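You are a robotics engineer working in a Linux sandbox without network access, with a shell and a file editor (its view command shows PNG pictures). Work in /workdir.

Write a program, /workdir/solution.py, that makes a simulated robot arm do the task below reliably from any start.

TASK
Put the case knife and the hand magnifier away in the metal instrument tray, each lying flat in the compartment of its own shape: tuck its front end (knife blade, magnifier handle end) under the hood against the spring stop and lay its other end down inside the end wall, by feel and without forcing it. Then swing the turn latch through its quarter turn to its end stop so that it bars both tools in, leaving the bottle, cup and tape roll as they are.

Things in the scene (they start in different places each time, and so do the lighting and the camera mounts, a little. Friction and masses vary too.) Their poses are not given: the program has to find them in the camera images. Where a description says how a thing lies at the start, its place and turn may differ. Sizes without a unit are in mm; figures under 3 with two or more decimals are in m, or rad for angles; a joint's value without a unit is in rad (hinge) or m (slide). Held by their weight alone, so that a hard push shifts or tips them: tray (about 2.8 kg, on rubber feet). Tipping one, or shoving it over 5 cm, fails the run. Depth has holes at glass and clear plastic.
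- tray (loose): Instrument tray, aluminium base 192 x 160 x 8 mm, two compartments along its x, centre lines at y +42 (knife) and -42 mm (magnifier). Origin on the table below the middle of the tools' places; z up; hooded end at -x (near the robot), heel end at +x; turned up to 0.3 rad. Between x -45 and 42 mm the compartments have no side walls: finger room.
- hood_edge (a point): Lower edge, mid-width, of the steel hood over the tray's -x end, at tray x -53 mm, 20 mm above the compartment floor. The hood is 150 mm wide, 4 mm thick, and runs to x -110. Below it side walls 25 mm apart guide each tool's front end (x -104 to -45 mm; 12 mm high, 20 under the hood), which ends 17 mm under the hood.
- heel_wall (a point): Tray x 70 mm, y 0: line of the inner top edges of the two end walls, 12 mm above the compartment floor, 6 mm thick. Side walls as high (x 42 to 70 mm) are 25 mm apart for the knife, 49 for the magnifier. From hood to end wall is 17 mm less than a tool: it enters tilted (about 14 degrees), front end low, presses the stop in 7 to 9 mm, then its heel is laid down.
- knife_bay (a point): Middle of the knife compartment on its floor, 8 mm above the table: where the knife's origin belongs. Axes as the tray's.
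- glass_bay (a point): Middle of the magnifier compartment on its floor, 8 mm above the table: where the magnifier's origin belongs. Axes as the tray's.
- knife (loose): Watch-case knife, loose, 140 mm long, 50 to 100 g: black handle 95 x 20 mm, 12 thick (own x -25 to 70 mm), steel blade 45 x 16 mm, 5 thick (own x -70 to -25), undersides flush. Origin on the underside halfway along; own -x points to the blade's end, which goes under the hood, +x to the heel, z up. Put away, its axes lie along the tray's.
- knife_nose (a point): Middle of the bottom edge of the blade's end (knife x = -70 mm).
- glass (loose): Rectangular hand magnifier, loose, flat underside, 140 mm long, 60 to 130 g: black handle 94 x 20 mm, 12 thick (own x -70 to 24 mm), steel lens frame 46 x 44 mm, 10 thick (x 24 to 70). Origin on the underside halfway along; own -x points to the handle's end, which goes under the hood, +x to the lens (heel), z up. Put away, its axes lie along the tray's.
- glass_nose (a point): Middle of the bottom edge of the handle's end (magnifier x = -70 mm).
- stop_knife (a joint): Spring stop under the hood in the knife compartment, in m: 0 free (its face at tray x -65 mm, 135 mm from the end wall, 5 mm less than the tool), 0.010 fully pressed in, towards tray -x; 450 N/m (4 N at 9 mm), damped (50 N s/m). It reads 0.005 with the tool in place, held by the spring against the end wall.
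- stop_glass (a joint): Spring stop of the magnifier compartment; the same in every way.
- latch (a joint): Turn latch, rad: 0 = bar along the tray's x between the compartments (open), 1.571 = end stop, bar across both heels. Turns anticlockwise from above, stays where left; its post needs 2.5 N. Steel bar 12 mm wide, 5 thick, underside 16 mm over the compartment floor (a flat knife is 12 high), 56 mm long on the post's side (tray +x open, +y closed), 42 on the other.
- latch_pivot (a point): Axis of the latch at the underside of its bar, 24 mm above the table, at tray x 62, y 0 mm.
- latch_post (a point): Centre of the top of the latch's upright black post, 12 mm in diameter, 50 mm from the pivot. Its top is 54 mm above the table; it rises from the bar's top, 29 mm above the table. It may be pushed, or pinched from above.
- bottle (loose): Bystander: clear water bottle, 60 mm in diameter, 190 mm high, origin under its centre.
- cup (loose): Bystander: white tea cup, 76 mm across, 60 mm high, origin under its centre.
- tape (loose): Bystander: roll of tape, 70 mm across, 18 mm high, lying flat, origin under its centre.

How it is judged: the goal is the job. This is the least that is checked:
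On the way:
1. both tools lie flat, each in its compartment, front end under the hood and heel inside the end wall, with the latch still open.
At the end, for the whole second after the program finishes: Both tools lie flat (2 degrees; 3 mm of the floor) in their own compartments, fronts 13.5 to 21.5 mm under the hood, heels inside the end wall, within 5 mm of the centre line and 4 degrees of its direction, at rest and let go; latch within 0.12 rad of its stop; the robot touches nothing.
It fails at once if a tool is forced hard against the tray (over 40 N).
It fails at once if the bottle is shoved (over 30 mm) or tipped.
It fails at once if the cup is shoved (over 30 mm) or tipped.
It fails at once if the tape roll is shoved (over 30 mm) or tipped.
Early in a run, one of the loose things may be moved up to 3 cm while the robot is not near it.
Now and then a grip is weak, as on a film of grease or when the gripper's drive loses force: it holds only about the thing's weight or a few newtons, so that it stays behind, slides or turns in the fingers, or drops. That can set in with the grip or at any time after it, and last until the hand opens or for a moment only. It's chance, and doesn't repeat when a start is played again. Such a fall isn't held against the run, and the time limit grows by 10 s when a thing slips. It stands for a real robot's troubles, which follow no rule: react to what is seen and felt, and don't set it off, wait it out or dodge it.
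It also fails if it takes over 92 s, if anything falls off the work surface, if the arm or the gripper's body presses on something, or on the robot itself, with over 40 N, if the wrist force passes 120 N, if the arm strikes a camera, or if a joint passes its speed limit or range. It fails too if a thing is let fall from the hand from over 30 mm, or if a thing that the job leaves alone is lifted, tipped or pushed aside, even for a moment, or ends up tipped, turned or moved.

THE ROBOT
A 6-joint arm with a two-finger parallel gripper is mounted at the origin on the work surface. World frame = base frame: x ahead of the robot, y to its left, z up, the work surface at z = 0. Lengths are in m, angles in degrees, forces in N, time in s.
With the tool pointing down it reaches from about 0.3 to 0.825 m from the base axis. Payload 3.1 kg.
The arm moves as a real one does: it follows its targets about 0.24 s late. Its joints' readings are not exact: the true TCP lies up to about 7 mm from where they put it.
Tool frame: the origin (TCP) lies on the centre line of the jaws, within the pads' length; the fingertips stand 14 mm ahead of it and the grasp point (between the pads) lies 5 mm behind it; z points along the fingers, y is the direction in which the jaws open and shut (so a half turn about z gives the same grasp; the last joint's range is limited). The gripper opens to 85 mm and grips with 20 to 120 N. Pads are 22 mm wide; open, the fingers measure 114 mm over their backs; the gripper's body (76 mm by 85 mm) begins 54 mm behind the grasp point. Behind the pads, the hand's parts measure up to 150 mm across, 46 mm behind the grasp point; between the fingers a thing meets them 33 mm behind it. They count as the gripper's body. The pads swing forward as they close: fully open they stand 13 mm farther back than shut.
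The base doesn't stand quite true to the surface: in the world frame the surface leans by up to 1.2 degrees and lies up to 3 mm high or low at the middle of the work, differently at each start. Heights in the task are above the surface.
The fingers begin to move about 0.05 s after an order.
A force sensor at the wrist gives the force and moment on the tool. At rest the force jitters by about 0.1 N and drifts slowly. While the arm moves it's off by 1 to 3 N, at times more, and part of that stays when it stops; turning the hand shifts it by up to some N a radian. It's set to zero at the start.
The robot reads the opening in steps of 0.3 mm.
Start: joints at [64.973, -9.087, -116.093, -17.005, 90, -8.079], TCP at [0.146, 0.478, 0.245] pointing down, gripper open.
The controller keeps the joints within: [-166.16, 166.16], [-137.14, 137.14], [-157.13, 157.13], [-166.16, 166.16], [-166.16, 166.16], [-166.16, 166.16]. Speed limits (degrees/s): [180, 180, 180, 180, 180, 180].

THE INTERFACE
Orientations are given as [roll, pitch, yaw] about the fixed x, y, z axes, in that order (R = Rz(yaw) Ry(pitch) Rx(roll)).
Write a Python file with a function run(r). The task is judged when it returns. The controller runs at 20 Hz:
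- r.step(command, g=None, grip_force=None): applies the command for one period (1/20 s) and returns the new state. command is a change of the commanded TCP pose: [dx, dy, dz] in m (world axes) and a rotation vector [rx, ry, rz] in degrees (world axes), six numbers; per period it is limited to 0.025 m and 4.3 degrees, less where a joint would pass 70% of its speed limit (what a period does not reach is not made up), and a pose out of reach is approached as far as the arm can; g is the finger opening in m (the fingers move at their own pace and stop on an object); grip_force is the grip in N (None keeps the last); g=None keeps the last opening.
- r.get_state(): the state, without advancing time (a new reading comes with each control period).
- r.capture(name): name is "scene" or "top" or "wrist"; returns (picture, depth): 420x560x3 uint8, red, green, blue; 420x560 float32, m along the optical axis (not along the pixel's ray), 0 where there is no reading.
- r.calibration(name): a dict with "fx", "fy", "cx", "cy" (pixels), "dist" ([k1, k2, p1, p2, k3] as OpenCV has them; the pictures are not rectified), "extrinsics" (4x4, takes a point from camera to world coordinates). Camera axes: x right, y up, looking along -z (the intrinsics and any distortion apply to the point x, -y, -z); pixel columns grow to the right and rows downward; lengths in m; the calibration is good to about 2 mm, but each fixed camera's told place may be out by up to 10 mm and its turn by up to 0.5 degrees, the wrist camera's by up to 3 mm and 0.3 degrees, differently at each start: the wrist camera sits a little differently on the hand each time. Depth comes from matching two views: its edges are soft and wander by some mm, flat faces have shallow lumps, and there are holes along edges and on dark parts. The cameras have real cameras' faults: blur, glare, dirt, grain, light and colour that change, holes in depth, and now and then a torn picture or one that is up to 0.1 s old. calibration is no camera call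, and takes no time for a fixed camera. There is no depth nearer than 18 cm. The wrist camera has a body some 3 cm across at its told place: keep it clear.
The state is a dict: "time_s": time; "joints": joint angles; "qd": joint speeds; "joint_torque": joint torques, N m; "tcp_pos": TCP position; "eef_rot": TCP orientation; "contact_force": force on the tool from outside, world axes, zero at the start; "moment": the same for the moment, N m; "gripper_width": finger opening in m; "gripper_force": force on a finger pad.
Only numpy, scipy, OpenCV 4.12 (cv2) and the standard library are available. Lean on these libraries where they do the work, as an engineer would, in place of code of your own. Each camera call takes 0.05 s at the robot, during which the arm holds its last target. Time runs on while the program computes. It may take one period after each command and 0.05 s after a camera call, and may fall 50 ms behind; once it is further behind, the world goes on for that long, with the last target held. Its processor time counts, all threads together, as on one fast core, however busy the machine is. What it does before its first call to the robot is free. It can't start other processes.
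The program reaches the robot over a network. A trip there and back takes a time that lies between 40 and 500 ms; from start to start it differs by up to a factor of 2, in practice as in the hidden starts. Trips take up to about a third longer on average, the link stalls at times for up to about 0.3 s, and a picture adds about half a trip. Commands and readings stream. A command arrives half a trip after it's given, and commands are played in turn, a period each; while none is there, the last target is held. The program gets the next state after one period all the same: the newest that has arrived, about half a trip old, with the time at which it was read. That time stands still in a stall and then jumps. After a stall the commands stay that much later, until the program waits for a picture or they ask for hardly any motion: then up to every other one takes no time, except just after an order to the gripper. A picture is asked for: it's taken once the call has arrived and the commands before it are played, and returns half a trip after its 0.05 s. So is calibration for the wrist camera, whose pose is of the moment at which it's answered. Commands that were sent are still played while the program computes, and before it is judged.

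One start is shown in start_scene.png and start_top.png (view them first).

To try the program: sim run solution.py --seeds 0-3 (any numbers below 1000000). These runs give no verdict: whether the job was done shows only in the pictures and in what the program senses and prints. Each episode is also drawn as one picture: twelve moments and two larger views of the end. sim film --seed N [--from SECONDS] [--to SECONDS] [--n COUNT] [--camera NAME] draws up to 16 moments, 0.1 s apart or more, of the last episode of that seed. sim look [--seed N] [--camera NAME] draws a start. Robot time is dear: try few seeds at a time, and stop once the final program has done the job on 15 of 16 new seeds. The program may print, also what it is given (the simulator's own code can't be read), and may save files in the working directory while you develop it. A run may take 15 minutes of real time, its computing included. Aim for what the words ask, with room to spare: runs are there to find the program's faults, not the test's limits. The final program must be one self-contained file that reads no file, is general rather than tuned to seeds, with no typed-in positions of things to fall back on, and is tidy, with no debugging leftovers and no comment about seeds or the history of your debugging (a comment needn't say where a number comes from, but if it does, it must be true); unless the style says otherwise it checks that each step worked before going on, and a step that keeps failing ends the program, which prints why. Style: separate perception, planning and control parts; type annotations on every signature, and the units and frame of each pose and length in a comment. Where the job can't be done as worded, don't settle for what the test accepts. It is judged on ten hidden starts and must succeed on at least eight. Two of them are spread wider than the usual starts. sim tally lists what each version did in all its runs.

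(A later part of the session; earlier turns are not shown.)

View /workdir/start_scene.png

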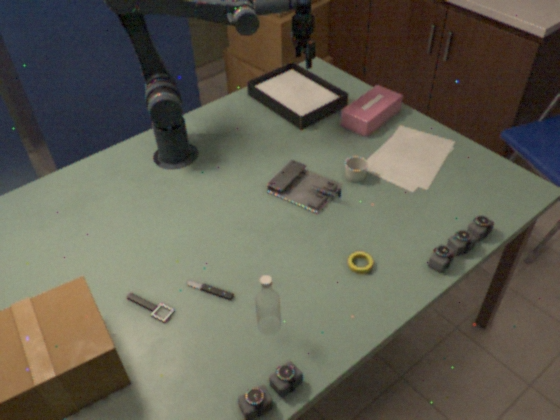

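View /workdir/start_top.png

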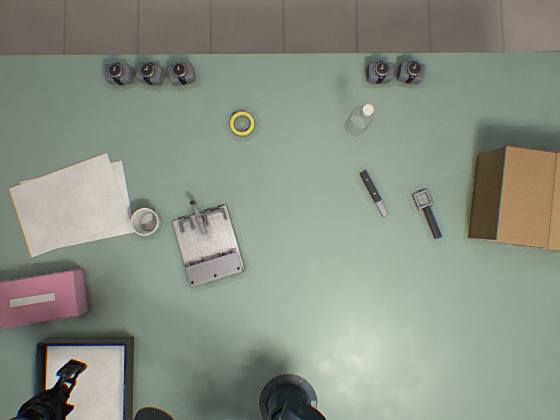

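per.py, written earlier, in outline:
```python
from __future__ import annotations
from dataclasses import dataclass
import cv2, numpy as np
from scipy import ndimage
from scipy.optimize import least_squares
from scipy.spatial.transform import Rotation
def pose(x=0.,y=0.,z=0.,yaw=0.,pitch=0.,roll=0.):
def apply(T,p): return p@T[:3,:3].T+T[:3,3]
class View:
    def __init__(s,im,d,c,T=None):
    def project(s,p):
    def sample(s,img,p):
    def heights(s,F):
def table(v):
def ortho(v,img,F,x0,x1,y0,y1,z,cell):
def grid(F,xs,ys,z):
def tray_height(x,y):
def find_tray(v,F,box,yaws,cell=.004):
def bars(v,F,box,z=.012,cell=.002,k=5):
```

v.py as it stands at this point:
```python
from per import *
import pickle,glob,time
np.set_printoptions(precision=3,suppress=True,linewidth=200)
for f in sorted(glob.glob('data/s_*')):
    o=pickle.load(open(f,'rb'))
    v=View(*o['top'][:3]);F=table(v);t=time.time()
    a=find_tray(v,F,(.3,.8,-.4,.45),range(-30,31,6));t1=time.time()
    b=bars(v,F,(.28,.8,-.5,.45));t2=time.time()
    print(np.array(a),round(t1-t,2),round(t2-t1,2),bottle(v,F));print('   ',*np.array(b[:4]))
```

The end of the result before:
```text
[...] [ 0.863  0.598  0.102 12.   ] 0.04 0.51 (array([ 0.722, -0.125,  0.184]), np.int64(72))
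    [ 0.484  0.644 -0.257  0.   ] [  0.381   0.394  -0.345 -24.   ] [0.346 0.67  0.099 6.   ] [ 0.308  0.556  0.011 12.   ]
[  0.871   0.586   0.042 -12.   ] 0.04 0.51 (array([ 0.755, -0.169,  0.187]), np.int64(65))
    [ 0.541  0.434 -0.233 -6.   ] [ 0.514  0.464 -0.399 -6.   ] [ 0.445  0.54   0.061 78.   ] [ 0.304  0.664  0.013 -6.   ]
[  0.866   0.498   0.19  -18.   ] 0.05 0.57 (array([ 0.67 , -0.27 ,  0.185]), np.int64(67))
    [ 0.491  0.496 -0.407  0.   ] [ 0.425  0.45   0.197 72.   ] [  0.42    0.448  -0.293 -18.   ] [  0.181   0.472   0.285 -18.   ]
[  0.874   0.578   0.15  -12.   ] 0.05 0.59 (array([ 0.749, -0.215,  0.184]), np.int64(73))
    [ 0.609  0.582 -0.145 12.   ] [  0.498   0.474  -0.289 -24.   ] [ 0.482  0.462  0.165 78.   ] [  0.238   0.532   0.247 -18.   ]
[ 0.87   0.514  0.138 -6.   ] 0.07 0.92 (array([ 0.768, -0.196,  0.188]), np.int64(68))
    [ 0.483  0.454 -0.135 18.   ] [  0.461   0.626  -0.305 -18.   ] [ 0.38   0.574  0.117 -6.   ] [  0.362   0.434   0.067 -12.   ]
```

```bash
cd /workdir; cat > v.py <<'E'
from per import *
import pickle,glob
ims=[]
for f in sorted(glob.glob('data/s_*'))[:12]:
    o=pickle.load(open(f,'rb'))
    v=View(*o['wrist'][:3]);H=v.heights(np.eye(4))
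    c=cv2.applyColorMap(np.clip((np.nan_to_num(H)+.02)/.08*255,0,255).astype('uint8'),cv2.COLORMAP_JET);c[np.isnan(H)]=0
    ims.append(cv2.addWeighted(c,.5,v.im[...,::-1],.5,0))
cv2.imwrite('m.png',np.vstack([np.hstack(ims[i:i+4]) for i in (0,4,8)]))
E
python3 v.py
```

View /workdir/m.png

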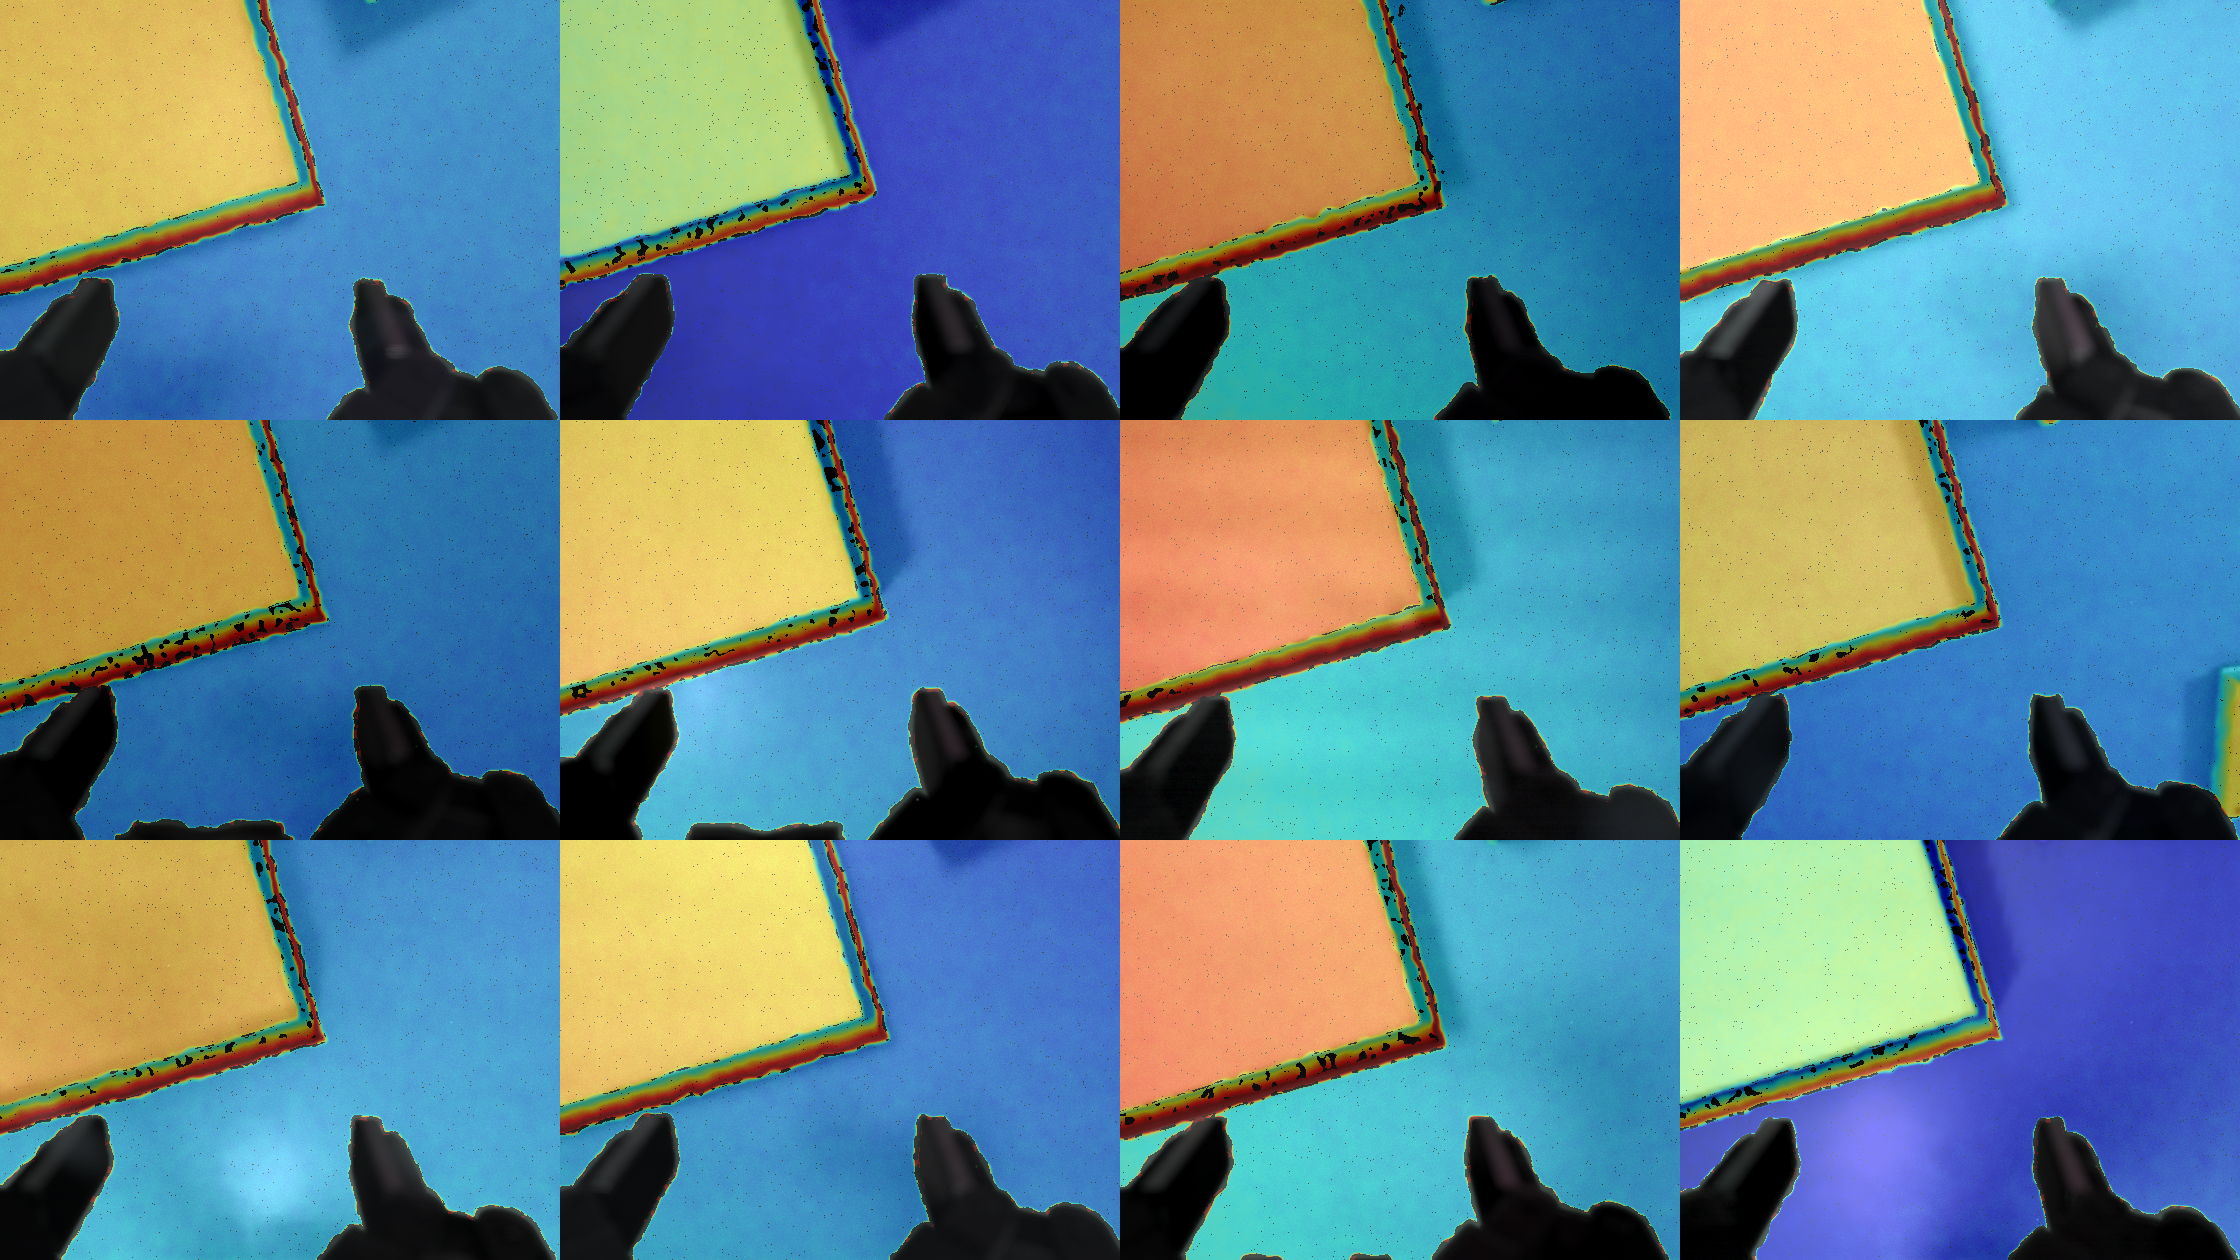

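```bash
cd /workdir; cat > v.py <<'E'
from per import *
import pickle,glob
np.set_printoptions(precision=2,suppress=True,linewidth=200)
def edge(p):
    # p from light to dark
    g=-np.gradient(ndimage.gaussian_filter1d(p,1.0));i=np.argmax(g[6:-6])+6
    w=np.clip(g[i-5:i+6]-.3*g[i],0,None);return i-5+(w@np.arange(11))/w.sum()
def fing(v):
    G=(v.grey/255)**GAM;out=[]
    for u0,sg in((110,-1),(357,1)):
        r=255+edge(G[255:300,u0+sg*8:u0+sg*18:sg].mean(1));ri=int(round(r))
        cs=[u0+sg*(edge(G[ri+a:ri+a+8,u0-sg*22:u0+sg*22:sg].mean(0))-22) for a in (6,16,26)]
        out.append([r]+cs)
    o=np.array(out);return np.r_[o[:,0],o[:,1:].mean(0),o[1,1:]-o[0,1:]]
for GAM in (1,2.2):
  A=[]
  for f in sorted(glob.glob('data/s_*')):
    o=pickle.load(open(f,'rb'));A.append(fing(View(*o['wrist'][:3])));print(A[-1])
  print('mean',np.mean(A,0),np.std(A,0))
  o=pickle.load(open(glob.glob('data/p_*')[0],'rb'))
  for k in ('wrist','a','b','c','d'):print(k,fing(View(*o[k][:3])))
im=o['a'][0];cv2.imwrite('m.png',cv2.resize(((im[250:380,40:420,::-1]/255)**.6*255).astype('uint8'),None,fx=4,fy=4))
E
python3 v.py
```

View /workdir/m.png

```text
[282.44 281.34 233.45 233.93 234.3  245.84 243.75 241.73]
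[277.29 277.17 231.58 232.2  232.54 250.59 248.62 246.36]
[280.64 279.53 225.9  226.27 226.7  248.56 246.38 244.13]
[282.75 280.97 234.15 234.54 234.83 249.06 246.76 244.39]
[275.8  268.35 234.51 234.79 235.12 246.   243.64 241.58]
[271.9  271.17 232.39 232.72 233.07 245.18 242.98 240.6 ]
[279.67 279.06 233.8  234.14 234.42 251.92 249.49 247.27]
[277.46 277.05 229.14 229.7  230.07 249.33 247.49 245.14]
[277.95 279.1  228.78 229.2  229.55 248.88 246.58 244.31]
[278.07 276.73 235.03 235.4  235.69 249.15 246.78 244.54]
[279.06 278.67 226.75 227.14 227.65 245.62 243.21 241.38]
[280.64 281.11 234.69 234.93 235.35 245.62 243.24 241.19]
[275.5  275.5  230.56 230.89 231.33 251.96 249.69 247.63]
[278.25 278.   236.03 236.55 236.87 250.12 248.17 245.93]
mean [278.39 277.41 231.91 232.31 232.68 248.42 246.2  244.01] [2.77 3.58 3.1  3.09 3.04 2.29 2.33 2.27]
wrist [280.68 279.54 225.89 226.27 226.69 248.59 246.41 244.14]
a [280.27 279.63 225.91 226.25 226.57 248.59 246.12 243.73]
b [280.25 279.71 225.87 226.2  226.55 248.76 246.38 243.93]
c [280.33 279.66 225.87 226.21 226.56 248.63 246.32 243.83]
d [280.28 279.74 225.79 226.11 226.52 248.85 246.49 244.1 ]
[282.27 281.05 233.44 233.85 234.21 244.88 242.66 240.62]
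[276.81 276.82 231.44 231.91 232.3  249.24 247.06 244.84]
[279.77 279.17 225.89 226.3  226.71 246.93 244.77 242.51]
[282.11 280.64 234.29 234.75 235.   248.08 245.83 243.45]
[274.89 268.01 234.62 234.98 235.31 244.69 242.33 240.36]
[271.35 270.78 232.42 232.8  233.18 243.74 241.73 239.43]
[279.16 278.48 233.88 234.25 234.61 250.76 248.54 246.28]
[276.95 276.75 229.02 229.53 229.97 248.02 245.96 243.74]
[277.34 278.81 228.67 229.01 229.4  247.61 245.53 243.2 ]
[277.48 276.42 235.18 235.61 235.92 248.33 246.03 243.83]
[278.34 278.29 226.8  227.19 227.69 244.15 241.81 239.76]
[280.06 280.75 234.8  235.08 235.53 244.04 241.81 239.77]
[274.85 275.03 230.34 230.72 231.07 250.52 248.22 246.14]
[277.67 277.45 235.98 236.36 236.68 248.85 246.67 244.4 ]
mean [277.79 277.03 231.91 232.31 232.68 247.13 244.93 242.74] [2.81 3.58 3.15 3.14 3.1  2.34 2.34 2.28]
wrist [279.76 279.16 225.9  226.31 226.71 246.93 244.82 242.5 ]
a [279.72 279.22 225.94 226.35 226.75 247.24 245.01 242.7 ]
b [279.77 279.37 225.95 226.35 226.73 247.43 245.22 242.84]
c [279.65 279.46 225.84 226.27 226.69 247.5  245.23 242.81]
d [279.69 279.57 225.81 226.17 226.61 247.61 245.39 242.95]
```

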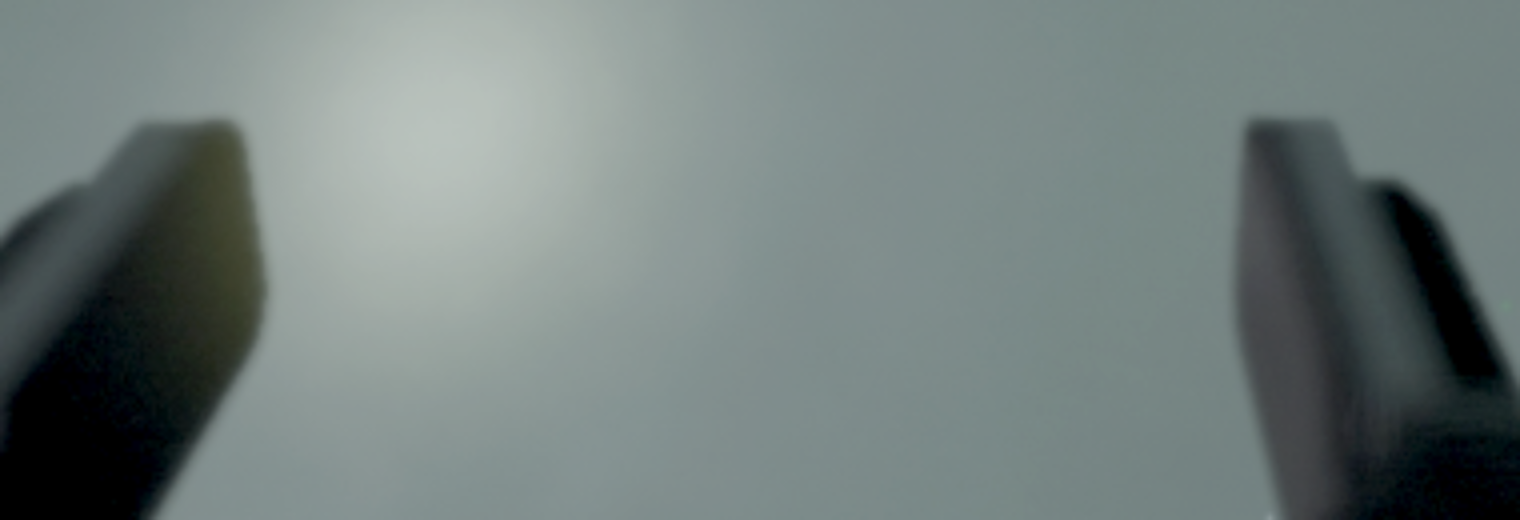

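```bash
cd /workdir; cat > part1.py <<'E'
"""Put the case knife and the magnifier away in the instrument tray and close the latch.

Conventions: lengths in m, angles in degrees, forces in N, moments in N m, times in s.
A Pose is a 4x4 matrix that takes points from the named frame to the world (robot base) frame,
unless a comment names another parent. The frames are those of the task: tray, tool (knife or
magnifier), hand (TCP) and camera. The table frame has its z = 0 on the work surface.

Parts: geometry of the things, perception, planning, control, and the job that joins them.
"""
from __future__ import annotations

from dataclasses import dataclass
from typing import Any, Callable, Iterable, Sequence

import cv2
import numpy as np
from numpy.linalg import inv, norm
from scipy import ndimage
from scipy.optimize import least_squares
from scipy.spatial.transform import Rotation

cv2.setNumThreads(1)

Array = np.ndarray
Pose = np.ndarray
Box = tuple[float, float, float, float]  # x from, x to, y from, y to (m)


class Failure(Exception):
    """A step that cannot be completed; the message says why."""


# ======================================================================================
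# Geometry
# ======================================================================================

def pose(x: float = 0.0, y: float = 0.0, z: float = 0.0,
         roll: float = 0.0, pitch: float = 0.0, yaw: float = 0.0) -> Pose:
    """Pose from a position (m) and angles about the fixed axes (degrees) in the parent frame."""
    result = np.eye(4)
    result[:3, :3] = Rotation.from_euler("xyz", [roll, pitch, yaw], degrees=True).as_matrix()
    result[:3, 3] = x, y, z
    return result


def angles(frame: Pose) -> Array:
    """Roll, pitch and yaw (degrees) of a pose in its parent frame."""
    return Rotation.from_matrix(frame[:3, :3]).as_euler("xyz", degrees=True)


def apply(frame: Pose, points: Array | Sequence[float]) -> Array:
    """Points (..., 3; m) taken from a frame to its parent."""
    return np.asarray(points) @ frame[:3, :3].T + frame[:3, 3]


def difference(start: Pose, end: Pose) -> Array:
    """Shift (m) and rotation vector (degrees), in the parent's axes, from one pose to another."""
    turn = Rotation.from_matrix(end[:3, :3] @ start[:3, :3].T).as_rotvec(degrees=True)
    return np.r_[end[:3, 3] - start[:3, 3], turn]


def moved(start: Pose, change: Array) -> Pose:
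    """A pose after a shift (m) and rotation vector (degrees) in the parent's axes."""
    result = start.copy()
    result[:3, 3] += change[:3]
    result[:3, :3] = Rotation.from_rotvec(change[3:], degrees=True).as_matrix() @ start[:3, :3]
    return result


def grid(box: Box, z: float, cell: float) -> Array:
    """Points (rows along y, columns along x, 3; m) that cover a box at height z."""
    x, y = np.meshgrid(np.arange(box[0], box[1], cell), np.arange(box[2], box[3], cell))
    return np.stack([x, y, np.full_like(x, z)], axis=-1)


def inside(box: Box, x: Array, y: Array) -> Array:
    """Which of the places x, y (m, the box's frame) lie in the box."""
    return (x > box[0]) & (x < box[1]) & (y > box[2]) & (y < box[3])


def grown(box: Box, margin: float) -> Box:
    """The box widened by a margin (m) on every side."""
    return box[0] - margin, box[1] + margin, box[2] - margin, box[3] + margin


@dataclass(frozen=True)
class Block:
    """Upright cuboid in the frame of the thing it is part of (m)."""
    box: Box
    top: float
    bottom: float = 0.0


@dataclass(frozen=True)
class Tool:
    """A loose tool, in its own frame (m): nose at x = -HALF_LENGTH, underside at z = 0."""
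    name: str
    handle: Block
    steel: Block
    lens: Box | None          # clear part: no depth there
    bay_y: float              # centre line of its compartment, tray frame
    grip_xs: tuple[float, ...]  # places for the pads that suit the tray's finger room, best first


HALF_LENGTH = 0.070
HANDLE_WIDTH = 0.020
HANDLE_TOP = 0.012
KNIFE = Tool("knife", Block((-0.025, 0.070, -0.010, 0.010), HANDLE_TOP),
             Block((-0.070, -0.025, -0.008, 0.008), 0.005), None, 0.042,
             (0.008, 0.0, 0.016, -0.008, 0.024))
MAGNIFIER = Tool("magnifier", Block((-0.070, 0.024, -0.010, 0.010), HANDLE_TOP),
                 Block((0.024, 0.070, -0.022, 0.022), 0.010), (0.034, 0.060, -0.012, 0.012), -0.042,
                 (0.006, -0.002, -0.010, -0.018))

# Tray frame (m).
FLOOR = 0.008
BASE = Block((-0.110, 0.082, -0.080, 0.080), FLOOR)
HOOD = Block((-0.110, -0.053, -0.075, 0.075), 0.032, 0.028)
OPEN_BAR = Block((0.020, 0.118, -0.006, 0.006), 0.029, 0.024)
FINGER_ROOM: Box = (-0.040, 0.015, -0.075, 0.075)  # bare floor between the walls and the latch
PIVOT_X = 0.062
POST_ARM = 0.050
POST_RADIUS = 0.006
POST_TOP = 0.054
STOP_FREE_X = -0.065
STOP_RATE = 450.0  # N/m

BOTTLE_RADIUS = 0.030
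BOTTLE_HEIGHT = 0.190

# Hand frame (m).
TIP_SHUT = 0.014   # z of the fingertips, shut
TIP_OPEN = 0.001   # z of the fingertips, fully open
FULL_OPENING = 0.085
PAD_WIDTH = 0.022
FINGER_THICKNESS = 0.0145

WORK_AREA: Box = (0.28, 0.82, -0.50, 0.45)  # world frame (m): surface within reach


# ======================================================================================
# Perception
# ======================================================================================

class View:
    """One picture with its depth (m) and the pose of the camera."""

    def __init__(self, picture: Array, depth: Array, optics: dict[str, Any], camera: Pose) -> None:
        self.grey = cv2.cvtColor(picture, cv2.COLOR_RGB2GRAY).astype(np.float32)
        self.camera = camera
        self.focal = np.array([optics["fx"], -optics["fy"]])
        self.centre = np.array([optics["cx"], optics["cy"]])
        rows, columns = np.indices(depth.shape, dtype=np.float32)
        depth = np.where(depth > 0, depth, np.nan)
        # Camera frame (m), NaN without a reading. The top and wrist cameras have no distortion.
        self.points = np.dstack([(columns - self.centre[0]) / self.focal[0] * depth,
                                 (rows - self.centre[1]) / self.focal[1] * depth,
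                                 -depth]).astype(np.float32)

    def pixels(self, frame: Pose, points: Array) -> Array:
        """Column and row of points (..., 3; m) given in a frame."""
        seen = apply(inv(self.camera) @ frame, points)
        return self.centre + self.focal * seen[..., :2] / -seen[..., 2:]

    def sample(self, image: Array, frame: Pose, points: Array) -> Array:
        """Values of an image at points (n, m, 3; m) given in a frame; NaN out of view."""
        where = self.pixels(frame, points).astype(np.float32)
        return cv2.remap(image, where, None, cv2.INTER_LINEAR, borderValue=np.nan)

    def surface(self, frame: Pose, points: Array) -> Array:
        """The surface seen in the direction of points (n, m, 3); both in the frame (m)."""
        where = self.pixels(frame, points).astype(np.float32)
        seen = cv2.remap(self.points, where, None, cv2.INTER_NEAREST, borderValue=(np.nan,) * 3)
        return apply(inv(frame) @ self.camera, seen)

    def cloud(self, frame: Pose, stride: int) -> Array:
        """Valid points (n, 3; m) of every stride-th pixel, in a frame."""
        points = self.points[::stride, ::stride].reshape(-1, 3)
        return apply(inv(frame) @ self.camera, points[np.isfinite(points[:, 2])])

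    def eye(self, frame: Pose) -> Array:
        """Place of the camera (m) in a frame."""
        return apply(inv(frame), self.camera[:3, 3])


def level(frame: Pose, points: Array, bands: Sequence[float]) -> Pose:
    """The frame raised and tipped onto the plane of points (n, 3; m, in that frame).

    Points farther from the plane than each of the narrowing bands (m) are left out in turn.
    """
    design = np.c_[points[:, :2], np.ones(len(points))]
    plane = np.zeros(3)
    for band in bands:
        near = np.abs(design @ plane - points[:, 2]) < band
        if near.sum() < 30:
            break
        plane = np.linalg.lstsq(design[near], points[near, 2], rcond=None)[0]
    slope_x, slope_y = np.degrees(np.arctan(plane[:2]))
    return frame @ pose(z=plane[2], roll=slope_y, pitch=-slope_x)


def find_table(view: View, guess: Pose, bands: Sequence[float]) -> Pose:
    """Table frame: the lowest wide plane near the guessed one (bands in m, see level)."""
    points = view.cloud(guess, 5)
    points = points[inside(grown(WORK_AREA, 0.1), points[:, 0], points[:, 1])
                    & (np.abs(points[:, 2]) < 0.04)]
    if len(points) < 300:
        raise Failure("the camera shows no table")
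    lift = np.percentile(points[:, 2], 20)
    return level(guess @ pose(z=lift), points - [0, 0, lift], bands)


def find_bottle(view: View, table: Pose) -> Array | None:
    """World x, y (m) of the bottle, from its cap: the only thing that high in the work area."""
    points = view.cloud(table, 1)
    cap = points[inside((0.3, 0.95, -0.45, 0.40), points[:, 0], points[:, 1])
                 & (np.abs(points[:, 2] - BOTTLE_HEIGHT) < 0.03)]
    return apply(table, np.median(cap, axis=0))[:2] if len(cap) >= 10 else None


def falling_edge(profile: Array) -> tuple[float, float]:
    """Index of the steepest fall of a grey profile, and the fall there per sample."""
    slope = -ndimage.gaussian_filter1d(profile, 1.0, order=1)
    peak = int(np.argmax(slope[5:-5])) + 5
    weights = np.clip(slope[peak - 5:peak + 6] - 0.3 * slope[peak], 0, None) + 1e-9
    return peak + float(np.average(np.arange(-5, 6), weights=weights)), float(slope[peak])


def camera_shift(view: View, hand: Pose, opening: float) -> Array | None:
    """How far (m, hand frame) the wrist camera sits from its told place.

    Measured on the outline of the fully open fingertips; None if that is not clear.
    """
    tip_front = 0.0085  # hand x (m) of the front edge of the rounded fingertip
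    steps = np.arange(-0.007, 0.007, 0.0003)
    marks, normals, found = [], [], []
    for side in (-1.0, 1.0):
        for x, y, normal in ((tip_front, 0.004, (-1.0, 0.0, 0.0)),
                             (0.002, 0.0, (0.0, side, 0.0)), (-0.002, 0.0, (0.0, side, 0.0))):
            mark = np.array([x, side * (opening / 2 + y), TIP_OPEN])
            band = np.outer(np.linspace(-0.001, 0.001, 7), np.cross(normal, (0, 0, 1)))
            rays = mark + band[:, None] + np.outer(steps, normal)
            index, fall = falling_edge(view.sample(np.log(view.grey + 60), hand, rays).mean(axis=0))
            if fall < 0.02:
                return None
            marks.append(mark)
            normals.append(normal)
            found.append(mark + np.multiply(normal, steps[0] + index * 0.0003))
    eye = view.eye(hand)

    def misfit(shift: Array) -> Array:
        rays = np.array(found) - eye
        hits = eye + shift + rays * (1 - shift[2] / rays[:, 2:])
        return np.sum((hits - marks) * normals, axis=1) * 1000

    fit = least_squares(misfit, np.zeros(3), x_scale=0.001)
    return fit.x if np.abs(fit.fun).max() < 0.4 and norm(fit.x) < 0.008 else None


def outline(block: Block, piece: float) -> list[tuple[Array, Array, float]]:
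    """The block's four sides cut into pieces: middle (m), outward normal, half length (m)."""
    x0, x1, y0, y1 = grown(block.box, -0.003)
    corners = np.array([(x0, y0, 0), (x1, y0, 0), (x1, y1, 0), (x0, y1, 0), (x0, y0, 0)])
    pieces = []
    for start, end in zip(corners, corners[1:]):
        length = float(norm(end - start))
        normal = np.cross((end - start) / length, (0, 0, 1))
        count = max(1, round(length / piece))
        pieces += [(start + (end - start) * (i + 0.5) / count + 0.003 * normal, normal,
                    length / count / 2) for i in range(count)]
    return pieces


def depth_edges(view: View, frame: Pose, block: Block, reach: float, piece: float) -> list[Array]:
    """Where the depth steps down from a block, within reach (m) of its expected outline.

    One row per piece of outline found: x, y (m), normal x, y and outward offset (m), in the frame.
    """
    steps = np.arange(-reach, reach, 0.0004)
    eye = view.eye(frame)
    rows = []
    for middle, normal, half in outline(block, piece):
        side_seen = (eye - middle) @ normal > 0
        height = block.top if not side_seen else block.bottom or block.top / 2
        band = np.outer(np.linspace(-half, half, 9), np.cross(normal, (0, 0, 1)))
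        rays = middle + (0, 0, height) + band[:, None] + np.outer(steps, normal)
        heights = np.ma.masked_invalid(view.surface(frame, rays)[..., 2])
        valid = heights.count(axis=0) >= 3
        if valid.mean() < 0.75 or not valid[-3:].any():
            continue
        profile = np.interp(steps, steps[valid], heights.mean(axis=0)[valid])
        low = profile[-3:].mean()
        if abs(profile.max() - block.top) > 0.003 or block.top - low < 0.0035:
            continue
        above = profile - (block.top + low) / 2
        falls = np.flatnonzero((above[:-1] > 0) & (above[1:] <= 0))
        if len(falls):
            i = falls[-1]
            offset = steps[i] + 0.0004 * above[i] / (above[i] - above[i + 1])
            rows.append(np.r_[middle[:2], normal[:2], offset])
    return rows


def fit_outline(view: View, frame: Pose, blocks: Iterable[Block], reach: float,
                piece: float) -> tuple[Pose, Array]:
    """The frame slid and turned in its plane onto the blocks' depth edges.

    Also returns the normals (n, 2) of the pieces that agree with the result.
    """
    rows = [row for block in blocks for row in depth_edges(view, frame, block, reach, piece)]
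    if len(rows) < 4:
        return frame, np.zeros((0, 2))
    x, y, normal_x, normal_y, offset = np.array(rows).T
    design = np.c_[normal_x, normal_y, (x * normal_y - y * normal_x) / 0.1]
    fit = least_squares(lambda change: np.r_[design @ change - offset * 1000, 0.05 * change],
                        np.zeros(3), loss="cauchy", f_scale=0.8)  # in mm
    shift_x, shift_y, arc = fit.x / 1000
    agree = np.abs(fit.fun[:-3]) < 1.5
    return frame @ pose(shift_x, shift_y, yaw=np.degrees(arc / 0.1)), design[agree, :2]


def match_tray(view: View, table: Pose, area: Box) -> tuple[Pose, float]:
    """Rough tray pose with its origin in an area (table frame), and the match's score (0 to 1)."""
    cell, margin = 0.004, 0.152
    places = grid(grown(area, margin), HOOD.bottom, cell)
    heights = view.surface(table, places)[..., 2].astype(np.float32)
    valid = np.isfinite(heights).astype(np.float32)
    heights = np.clip(np.nan_to_num(heights), -0.01, 0.08)
    patch = grid(grown((0, 0, 0, 0), margin), 0.0, cell)
    best = (table, 0.0)
    for yaw in range(-32, 33, 4):
        x, y, _ = np.moveaxis(apply(pose(yaw=-yaw), patch), -1, 0)
        shape = np.max([block.top * inside(block.box, x, y) for block in (BASE, HOOD, OPEN_BAR)],
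                       axis=0).astype(np.float32)
        window = inside(grown(BASE.box, 0.02), x, y).astype(np.float32)
        both, model, seen = (cv2.matchTemplate(image, kernel, cv2.TM_CCORR) for image, kernel in
                             ((heights, shape), (valid, shape ** 2), (heights ** 2, window)))
        _, score, _, (column, row) = cv2.minMaxLoc(2 * both / (model + seen + 0.1 * np.sum(shape ** 2)))
        if score > best[1]:
            best = table @ pose(*(places[row, column, :2] + margin), yaw=yaw), score
    return best


def fit_tray(view: View, tray: Pose) -> Pose | None:
    """Exact tray pose from a close view and a rough pose; None if too little outline agrees."""
    for reach in (0.010, 0.005, 0.005):
        faces = [view.surface(tray, grid(box, top, 0.003)).reshape(-1, 3) - (0, 0, top)
                 for box, top in ((FINGER_ROOM, FLOOR), (grown(HOOD.box, -0.006), HOOD.top),
                                  ((-0.11, 0.11, 0.09, 0.11), 0.0), ((-0.11, 0.11, -0.11, -0.09), 0.0))]
        points = np.vstack(faces)
        tray = level(tray, points[np.isfinite(points[:, 2])], (0.004, 0.002, 0.0015))
        tray, normals = fit_outline(view, tray, (HOOD, BASE), reach, 0.015)
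    across_x, across_y = np.sum(np.abs(normals) > 0.5, axis=0)
    return tray if across_x >= 6 and across_y >= 8 else None


def dark_bars(view: View, table: Pose, area: Box, count: int) -> list[Pose]:
    """Poses on the table of the most handle-like dark bars in an area (table frame), best first."""
    cell = 0.004
    places = grid(grown(area, 0.05), HANDLE_TOP, cell)
    light = np.nan_to_num(view.sample(np.log(cv2.blur(view.grey, (2, 2)) + 12), table, places))
    light = cv2.blur(light, (3, 3))
    size = light.shape[::-1]
    yaws = np.arange(-90, 90, 6)
    scores = []
    for yaw in yaws:
        along = np.array([np.cos(np.radians(yaw)), np.sin(np.radians(yaw))])
        flanks = [cv2.warpAffine(light, np.c_[np.eye(2), side * np.array([-along[1], along[0]])], size)
                  for side in (-0.019 / cell, 0.019 / cell)]
        ridge = np.sqrt(np.clip(np.minimum(*flanks) - light, 0, None))
        line = np.zeros((25, 25), np.float32)
        ends = [tuple(np.rint(12 + sign * along * 0.046 / cell).astype(int).tolist()) for sign in (-1, 1)]
        cv2.line(line, *ends, 1.0)
        scores.append(cv2.filter2D(ridge, -1, line / line.sum()))
    best, best_yaw = np.max(scores, axis=0), yaws[np.argmax(scores, axis=0)]
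    best[~inside(area, places[..., 0], places[..., 1])] = 0
    bars = []
    while len(bars) < count and best.max() > 0.3:
        peak = np.unravel_index(np.argmax(best), best.shape)
        bar = pose(*places[peak][:2], yaw=best_yaw[peak])
        local = apply(inv(bar), places)
        best[inside((-0.08, 0.08, -0.018, 0.018), local[..., 0], local[..., 1])] = 0
        bars.append(table @ bar)
    return bars


def tool_at(tool: Tool, bar: Pose, flip: float) -> Pose:
    """Pose of a tool whose handle is a dark bar, turned by flip (0 or 180 degrees)."""
    return bar @ pose(yaw=flip) @ pose(x=-np.mean(tool.handle.box[:2]))


def lens_share(view: View, frame: Pose) -> float:
    """Share of depth holes where the lens of a magnifier at this pose would be."""
    return float(np.isnan(view.surface(frame, grid(MAGNIFIER.lens, 0.010, 0.002))[..., 2]).mean())


def steel_contrast(view: View, tool: Tool, frame: Pose) -> float:
    """How strongly the grey level changes across the long sides of the tool's steel part."""
    x0, x1, _, half = tool.steel.box
    strip = grid((x0 + 0.006, x1 - 0.004, -half - 0.007, half + 0.007), tool.steel.top, 0.002)
    profile = np.nan_to_num(view.sample(np.log(view.grey + 12), frame, strip)).mean(axis=1)
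    return float(min(np.ptp(profile[:8]), np.ptp(profile[-8:])))


def spot_tool(view: View, table: Pose, tool: Tool, shunned: Sequence[Pose]) -> Pose | None:
    """Rough pose of a tool in the top view, leaving out bars near the shunned poses."""
    bars = [bar for bar in dark_bars(view, table, WORK_AREA, 8)
            if all(norm(difference(bar, other)[:2]) > 0.04 for other in shunned)]
    return bars[0] if bars else None


def rest_pose(view: View, tool: Tool, frame: Pose) -> Pose:
    """The tool's pose raised and pitched onto the top of its handle as the depth shows it."""
    for _ in range(2):
        top = view.surface(frame, grid(grown(tool.handle.box, -0.005), HANDLE_TOP, 0.002)).reshape(-1, 3)
        top = top[np.isfinite(top[:, 2])]
        if len(top) < 40:
            break
        fit = least_squares(lambda line: (line[0] + line[1] * top[:, 0] - top[:, 2]) * 1000,
                            [np.median(top[:, 2]), 0.0], loss="cauchy", x_scale=(0.001, 0.02))
        middle = np.array([np.mean(tool.handle.box[:2]), 0.0, HANDLE_TOP])
        sight = view.eye(frame) - middle
        rise = fit.x[0] + fit.x[1] * middle[0] - HANDLE_TOP
        frame = (frame @ pose(*(middle + sight * rise / sight[2]), pitch=-np.degrees(np.arctan(fit.x[1])))
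                 @ pose(*-middle))
    return frame


def tool_score(view: View, tool: Tool, frame: Pose) -> float:
    """How well (0 to 1) the depth agrees with the tool at this pose."""
    shares = []
    for block in (tool.handle, tool.steel):
        places = grid(grown(block.box, -0.003), block.top, 0.002)
        error = view.surface(frame, places)[..., 2] - block.top
        if tool.lens and block is tool.steel:
            error = error[~inside(grown(tool.lens, 0.003), places[..., 0], places[..., 1])]
        covered = (error > 0.008) & (places[..., 0] < -0.045) if error.ndim == 2 else False
        error = error[np.isfinite(error) & ~np.asarray(covered)]  # the hood may cover the nose
        shares.append(np.sum(np.abs(error) < 0.0025) / (len(error) + 5))
    lens = lens_share(view, frame)
    return float(np.prod(shares) * (lens if tool.lens else 1.0))


def find_tool(view: View, table: Pose, tool: Tool, area: Box) -> Pose | None:
    """Exact pose of a tool whose handle is in an area (table frame) of a close view."""
    best, best_score = None, 0.45
    for bar in dark_bars(view, table, area, 4):
        for flip in (0.0, 180.0):
            frame = rest_pose(view, tool, tool_at(tool, bar, flip))
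            if tool_score(view, tool, frame) < 0.1:
                continue
            frame, score = fit_tool(view, tool, frame)
            if score > best_score:
                best, best_score = frame, score
    return best


def fit_tool(view: View, tool: Tool, frame: Pose) -> tuple[Pose, float]:
    """The tool's pose refined on the depth, and its score (0 to 1)."""
    for reach in (0.009, 0.005, 0.005):
        frame, normals = fit_outline(view, frame, (tool.handle, tool.steel), reach, 0.009)
        frame = rest_pose(view, tool, frame)
    return frame, tool_score(view, tool, frame) * min(1.0, len(normals) / 8)
E
cat > v.py <<'E'
from part1 import *
import pickle,glob,time
np.set_printoptions(precision=2,suppress=True,linewidth=200)
def hand(s): return pose(*s['tcp_pos'],*s['eef_rot'])
def V(o): return View(o[0],o[1],o[2],np.array(o[2]['extrinsics']))
def sh(T): return None if T is None else np.r_[T[:3,3]*1000,angles(T)]
for f in sorted(glob.glob('data/s_*')):
    o=pickle.load(open(f,'rb'));s=o['wrist'][3]
    x=camera_shift(V(o['wrist']),hand(s),s['gripper_width']);print(None if x is None else x*1000)
    v=V(o['top']);t=time.process_time();F=find_table(v,np.eye(4),(.02,.01,.006,.004));T,sc=match_tray(v,F,WORK_AREA);t1=time.process_time();b=dark_bars(v,F,WORK_AREA,6);t2=time.process_time()
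    print('  ',sh(T),sc,round(t1-t,2),round(t2-t1,2))
    for bar in b:
        l=apply(inv(T),bar[:3,3])
        if inside(grown(BASE.box,.02),l[0],l[1]):continue
        print('      ',sh(bar)[[0,1,5]],np.array([[lens_share(v,tool_at(MAGNIFIER,bar,fl)),steel_contrast(v,MAGNIFIER,tool_at(MAGNIFIER,bar,fl)),steel_contrast(v,KNIFE,tool_at(KNIFE,bar,fl))] for fl in (0,180)]).ravel())
o=pickle.load(open(glob.glob('data/p_*')[0],'rb'))
for k in 'abcd':
    v=V(o[k]);s=o[k][3];print(camera_shift(v,hand(s),s['gripper_width'])*1000)
    F=find_table(v,np.eye(4),(.01,.005,.003,.002,.0015));print('table',sh(F));t=time.process_time()
    if k in 'ab':
        T,sc=match_tray(v,F,(.48,.6,.08,.2));t1=time.process_time();print(sh(T),sc,sh(fit_tray(v,T)),t1-t,time.process_time()-t1)
    else:
        for tool in (KNIFE,MAGNIFIER):
            t=time.process_time();T=find_tool(v,F,tool,(.35,.6,-.4,-.05));print(tool.name,sh(T),T is not None and tool_score(v,tool,T),time.process_time()-t)
E
OMP_NUM_THREADS=1 python3 v.py
```

```text
None
   [583.98  40.     1.48   0.99  -0.21 -16.  ] 0.8918208479881287 0.19 1.06
       [ 542.   -113.99  -12.  ] [0.78 0.36 0.04 0.02 0.02 0.17]
       [ 562.01 -245.97  -12.  ] [0.01 0.03 0.15 0.   0.04 0.04]
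       [753.97  49.99  -6.  ] [0.02 0.02 0.03 0.02 0.07 0.01]
[-0.72 -0.37  1.65]
   [575.91 156.     7.4   -0.03  -1.03   4.  ] 0.9003044962882996 0.19 0.75
       [ 497.92 -138.      6.  ] [0.9  0.2  0.01 0.   0.01 0.08]
       [ 501.92 -294.     -6.  ] [0.03 0.02 0.14 0.   0.05 0.01]
[0.61 1.87 0.95]
   [539.91 140.     1.3    0.68   0.98  16.  ] 0.8953278064727783 0.11 0.88
       [ 437.88 -297.99   -0.  ] [0.   0.   0.07 0.01 0.03 0.02]
       [ 505.89 -110.     12.  ] [0.99 0.27 0.02 0.   0.   0.16]
None
   [520.    91.99  16.06   0.69   0.3  -16.  ] 0.8961271047592163 0.12 0.88
       [526.   -93.99  -6.  ] [0.86 0.31 0.01 0.   0.   0.14]
       [ 589.99 -305.97    6.  ] [0.   0.01 0.36 0.01 0.06 0.02]
       [754.  46.   6.] [0.   0.01 0.01 0.   0.01 0.01]
       [ 582.   -117.99  -36.  ] [0.01 0.   0.27 0.05 0.04 0.01]
None
   [528.01 227.96   3.28   1.04   0.24  -8.  ] 0.8754220604896545 0.17 0.77
       [ 453.99 -361.94  -36.  ] [1.   0.19 0.01 0.   0.01 0.18]
       [ 445.99 -293.95  -30.  ] [0.01 0.02 0.46 0.01 0.04 0.02]
[-0.84 -0.09 -1.9 ]
   [495.93 144.    -6.49  -0.35   0.82 -12.  ] 0.8866954445838928 0.15 0.86
       [ 573.95 -386.     -6.  ] [0.   0.01 0.1  0.   0.05 0.03]
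       [ 493.95 -162.      6.  ] [0.96 0.14 0.01 0.   0.01 0.04]
       [617.92 126.    -6.  ] [0.01 0.01 0.21 0.08 0.21 0.01]
       [ 553.94 -174.    -18.  ] [0.01 0.01 0.15 0.   0.07 0.  ]
[-0.34 -0.98  2.38]
   [483.95 172.     4.72  -0.23   0.77  -4.  ] 0.8903095126152039 0.19 1.0
       [ 493.97 -350.     36.  ] [1.   0.44 0.03 0.   0.02 0.06]
       [ 545.96 -218.     -0.  ] [0.   0.01 0.23 0.   0.03 0.05]
[-0.37  0.59  0.98]
   [463.89 203.97   0.73   1.04  -0.78  -8.  ] 0.9012378454208374 0.18 0.54
       [ 553.97 -161.98    6.  ] [0.88 0.24 0.01 0.01 0.01 0.05]
       [ 598.03 -401.95   12.  ] [0.01 0.02 0.1  0.01 0.03 0.03]
       [749.88 101.99 -83.99] [0.   0.   0.   0.   0.01 0.  ]
[0.27 0.79 0.72]
   [499.98 136.     7.96  -0.01   0.44  12.  ] 0.8911561965942383 0.1 0.56
       [ 421.99 -334.     -6.  ] [0.94 0.57 0.01 0.   0.01 0.06]
       [ 489.99 -254.    -30.  ] [0.03 0.01 0.36 0.   0.03 0.01]
       [ 477.99 -358.    -30.  ] [0.01 0.01 0.36 0.01 0.03 0.  ]
None
   [595.95 100.    -1.93  -0.32   0.72  12.  ] 0.8851748704910278 0.11 0.56
       [ 641.98 -257.99    0.  ] [0.   0.02 0.22 0.03 0.04 0.03]
       [ 394.01 -345.99  -18.  ] [0.9  0.25 0.02 0.   0.02 0.08]
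[ 1.2   1.74 -0.7 ]
   [583.94  40.    -3.12   0.63   1.05 -12.  ] 0.891823410987854 0.1 0.55
       [ 433.89 -233.98  -12.  ] [0.93 0.24 0.01 0.   0.01 0.1 ]
       [ 465.85 -401.96   -6.  ] [0.   0.01 0.14 0.   0.04 0.01]
[ 1.87 -0.88 -0.31]
   [500.   191.99  -0.03  -0.36  -0.23 -16.  ] 0.8895577192306519 0.1 0.59
       [ 493.99 -409.99   -6.  ] [0.82 0.1  0.   0.22 0.   0.01]
       [ 445.99 -293.99  -18.  ] [0.02 0.   0.02 0.19 0.01 0.01]
       [ 549.99 -393.99   24.  ] [0.   0.   0.25 0.01 0.02 0.  ]
[-1.7  -0.01  2.1 ]
   [575.93 148.     2.21  -0.01  -1.   -12.  ] 0.8841871619224548 0.17 0.8
       [ 581.91 -146.     12.  ] [1.   0.69 0.01 0.26 0.01 0.18]
       [ 477.91 -294.    -24.  ] [0.02 0.01 0.34 0.   0.06 0.01]
       [ 625.9 -118.    42. ] [0.   0.01 0.29 0.   0.05 0.01]
None
   [516.   140.     6.51   0.36   0.41  -8.  ] 0.885684072971344 0.09 0.59
       [ 453.99 -134.     18.  ] [0.96 0.4  0.02 0.   0.01 0.23]
       [ 621.97 -305.99  -18.  ] [0.   0.02 0.2  0.01 0.04 0.02]
[0.74 1.9  0.59]
table [ 0.    0.   11.49 -0.15  1.45  0.  ]
[543.82 128.    -2.6    0.25   1.44  16.01] 0.9262209534645081 [542.59 130.42  -2.42   0.21   1.48  15.79] 0.2564071460000008 0.1127629859999999
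[0.69 1.93 0.72]
table [ 0.    0.   11.64 -0.17  1.48  0.  ]
[543.81 128.    -2.75   0.25   1.46  16.01] 0.9248073101043701 [543.04 129.93  -2.59   0.2    1.62  15.81] 0.2875300040000006 0.1381589099999978
[0.74 1.92 0.62]
table [ 0.    0.   12.63  0.15  1.48 -0.  ]
knife [ 410.45 -328.01    0.88    0.23    0.85    2.99] 0.9211553473848555 0.5439891519999982
magnifier None False 0.2987346660000014
[0.71 1.94 0.75]
table [ 0.    0.   12.55  0.15  1.5   0.  ]
knife [ 411.14 -327.42    0.84    0.23    1.35    2.24] 0.9038711887632752 0.3849693949999988
magnifier None False 0.27401034799999735
```

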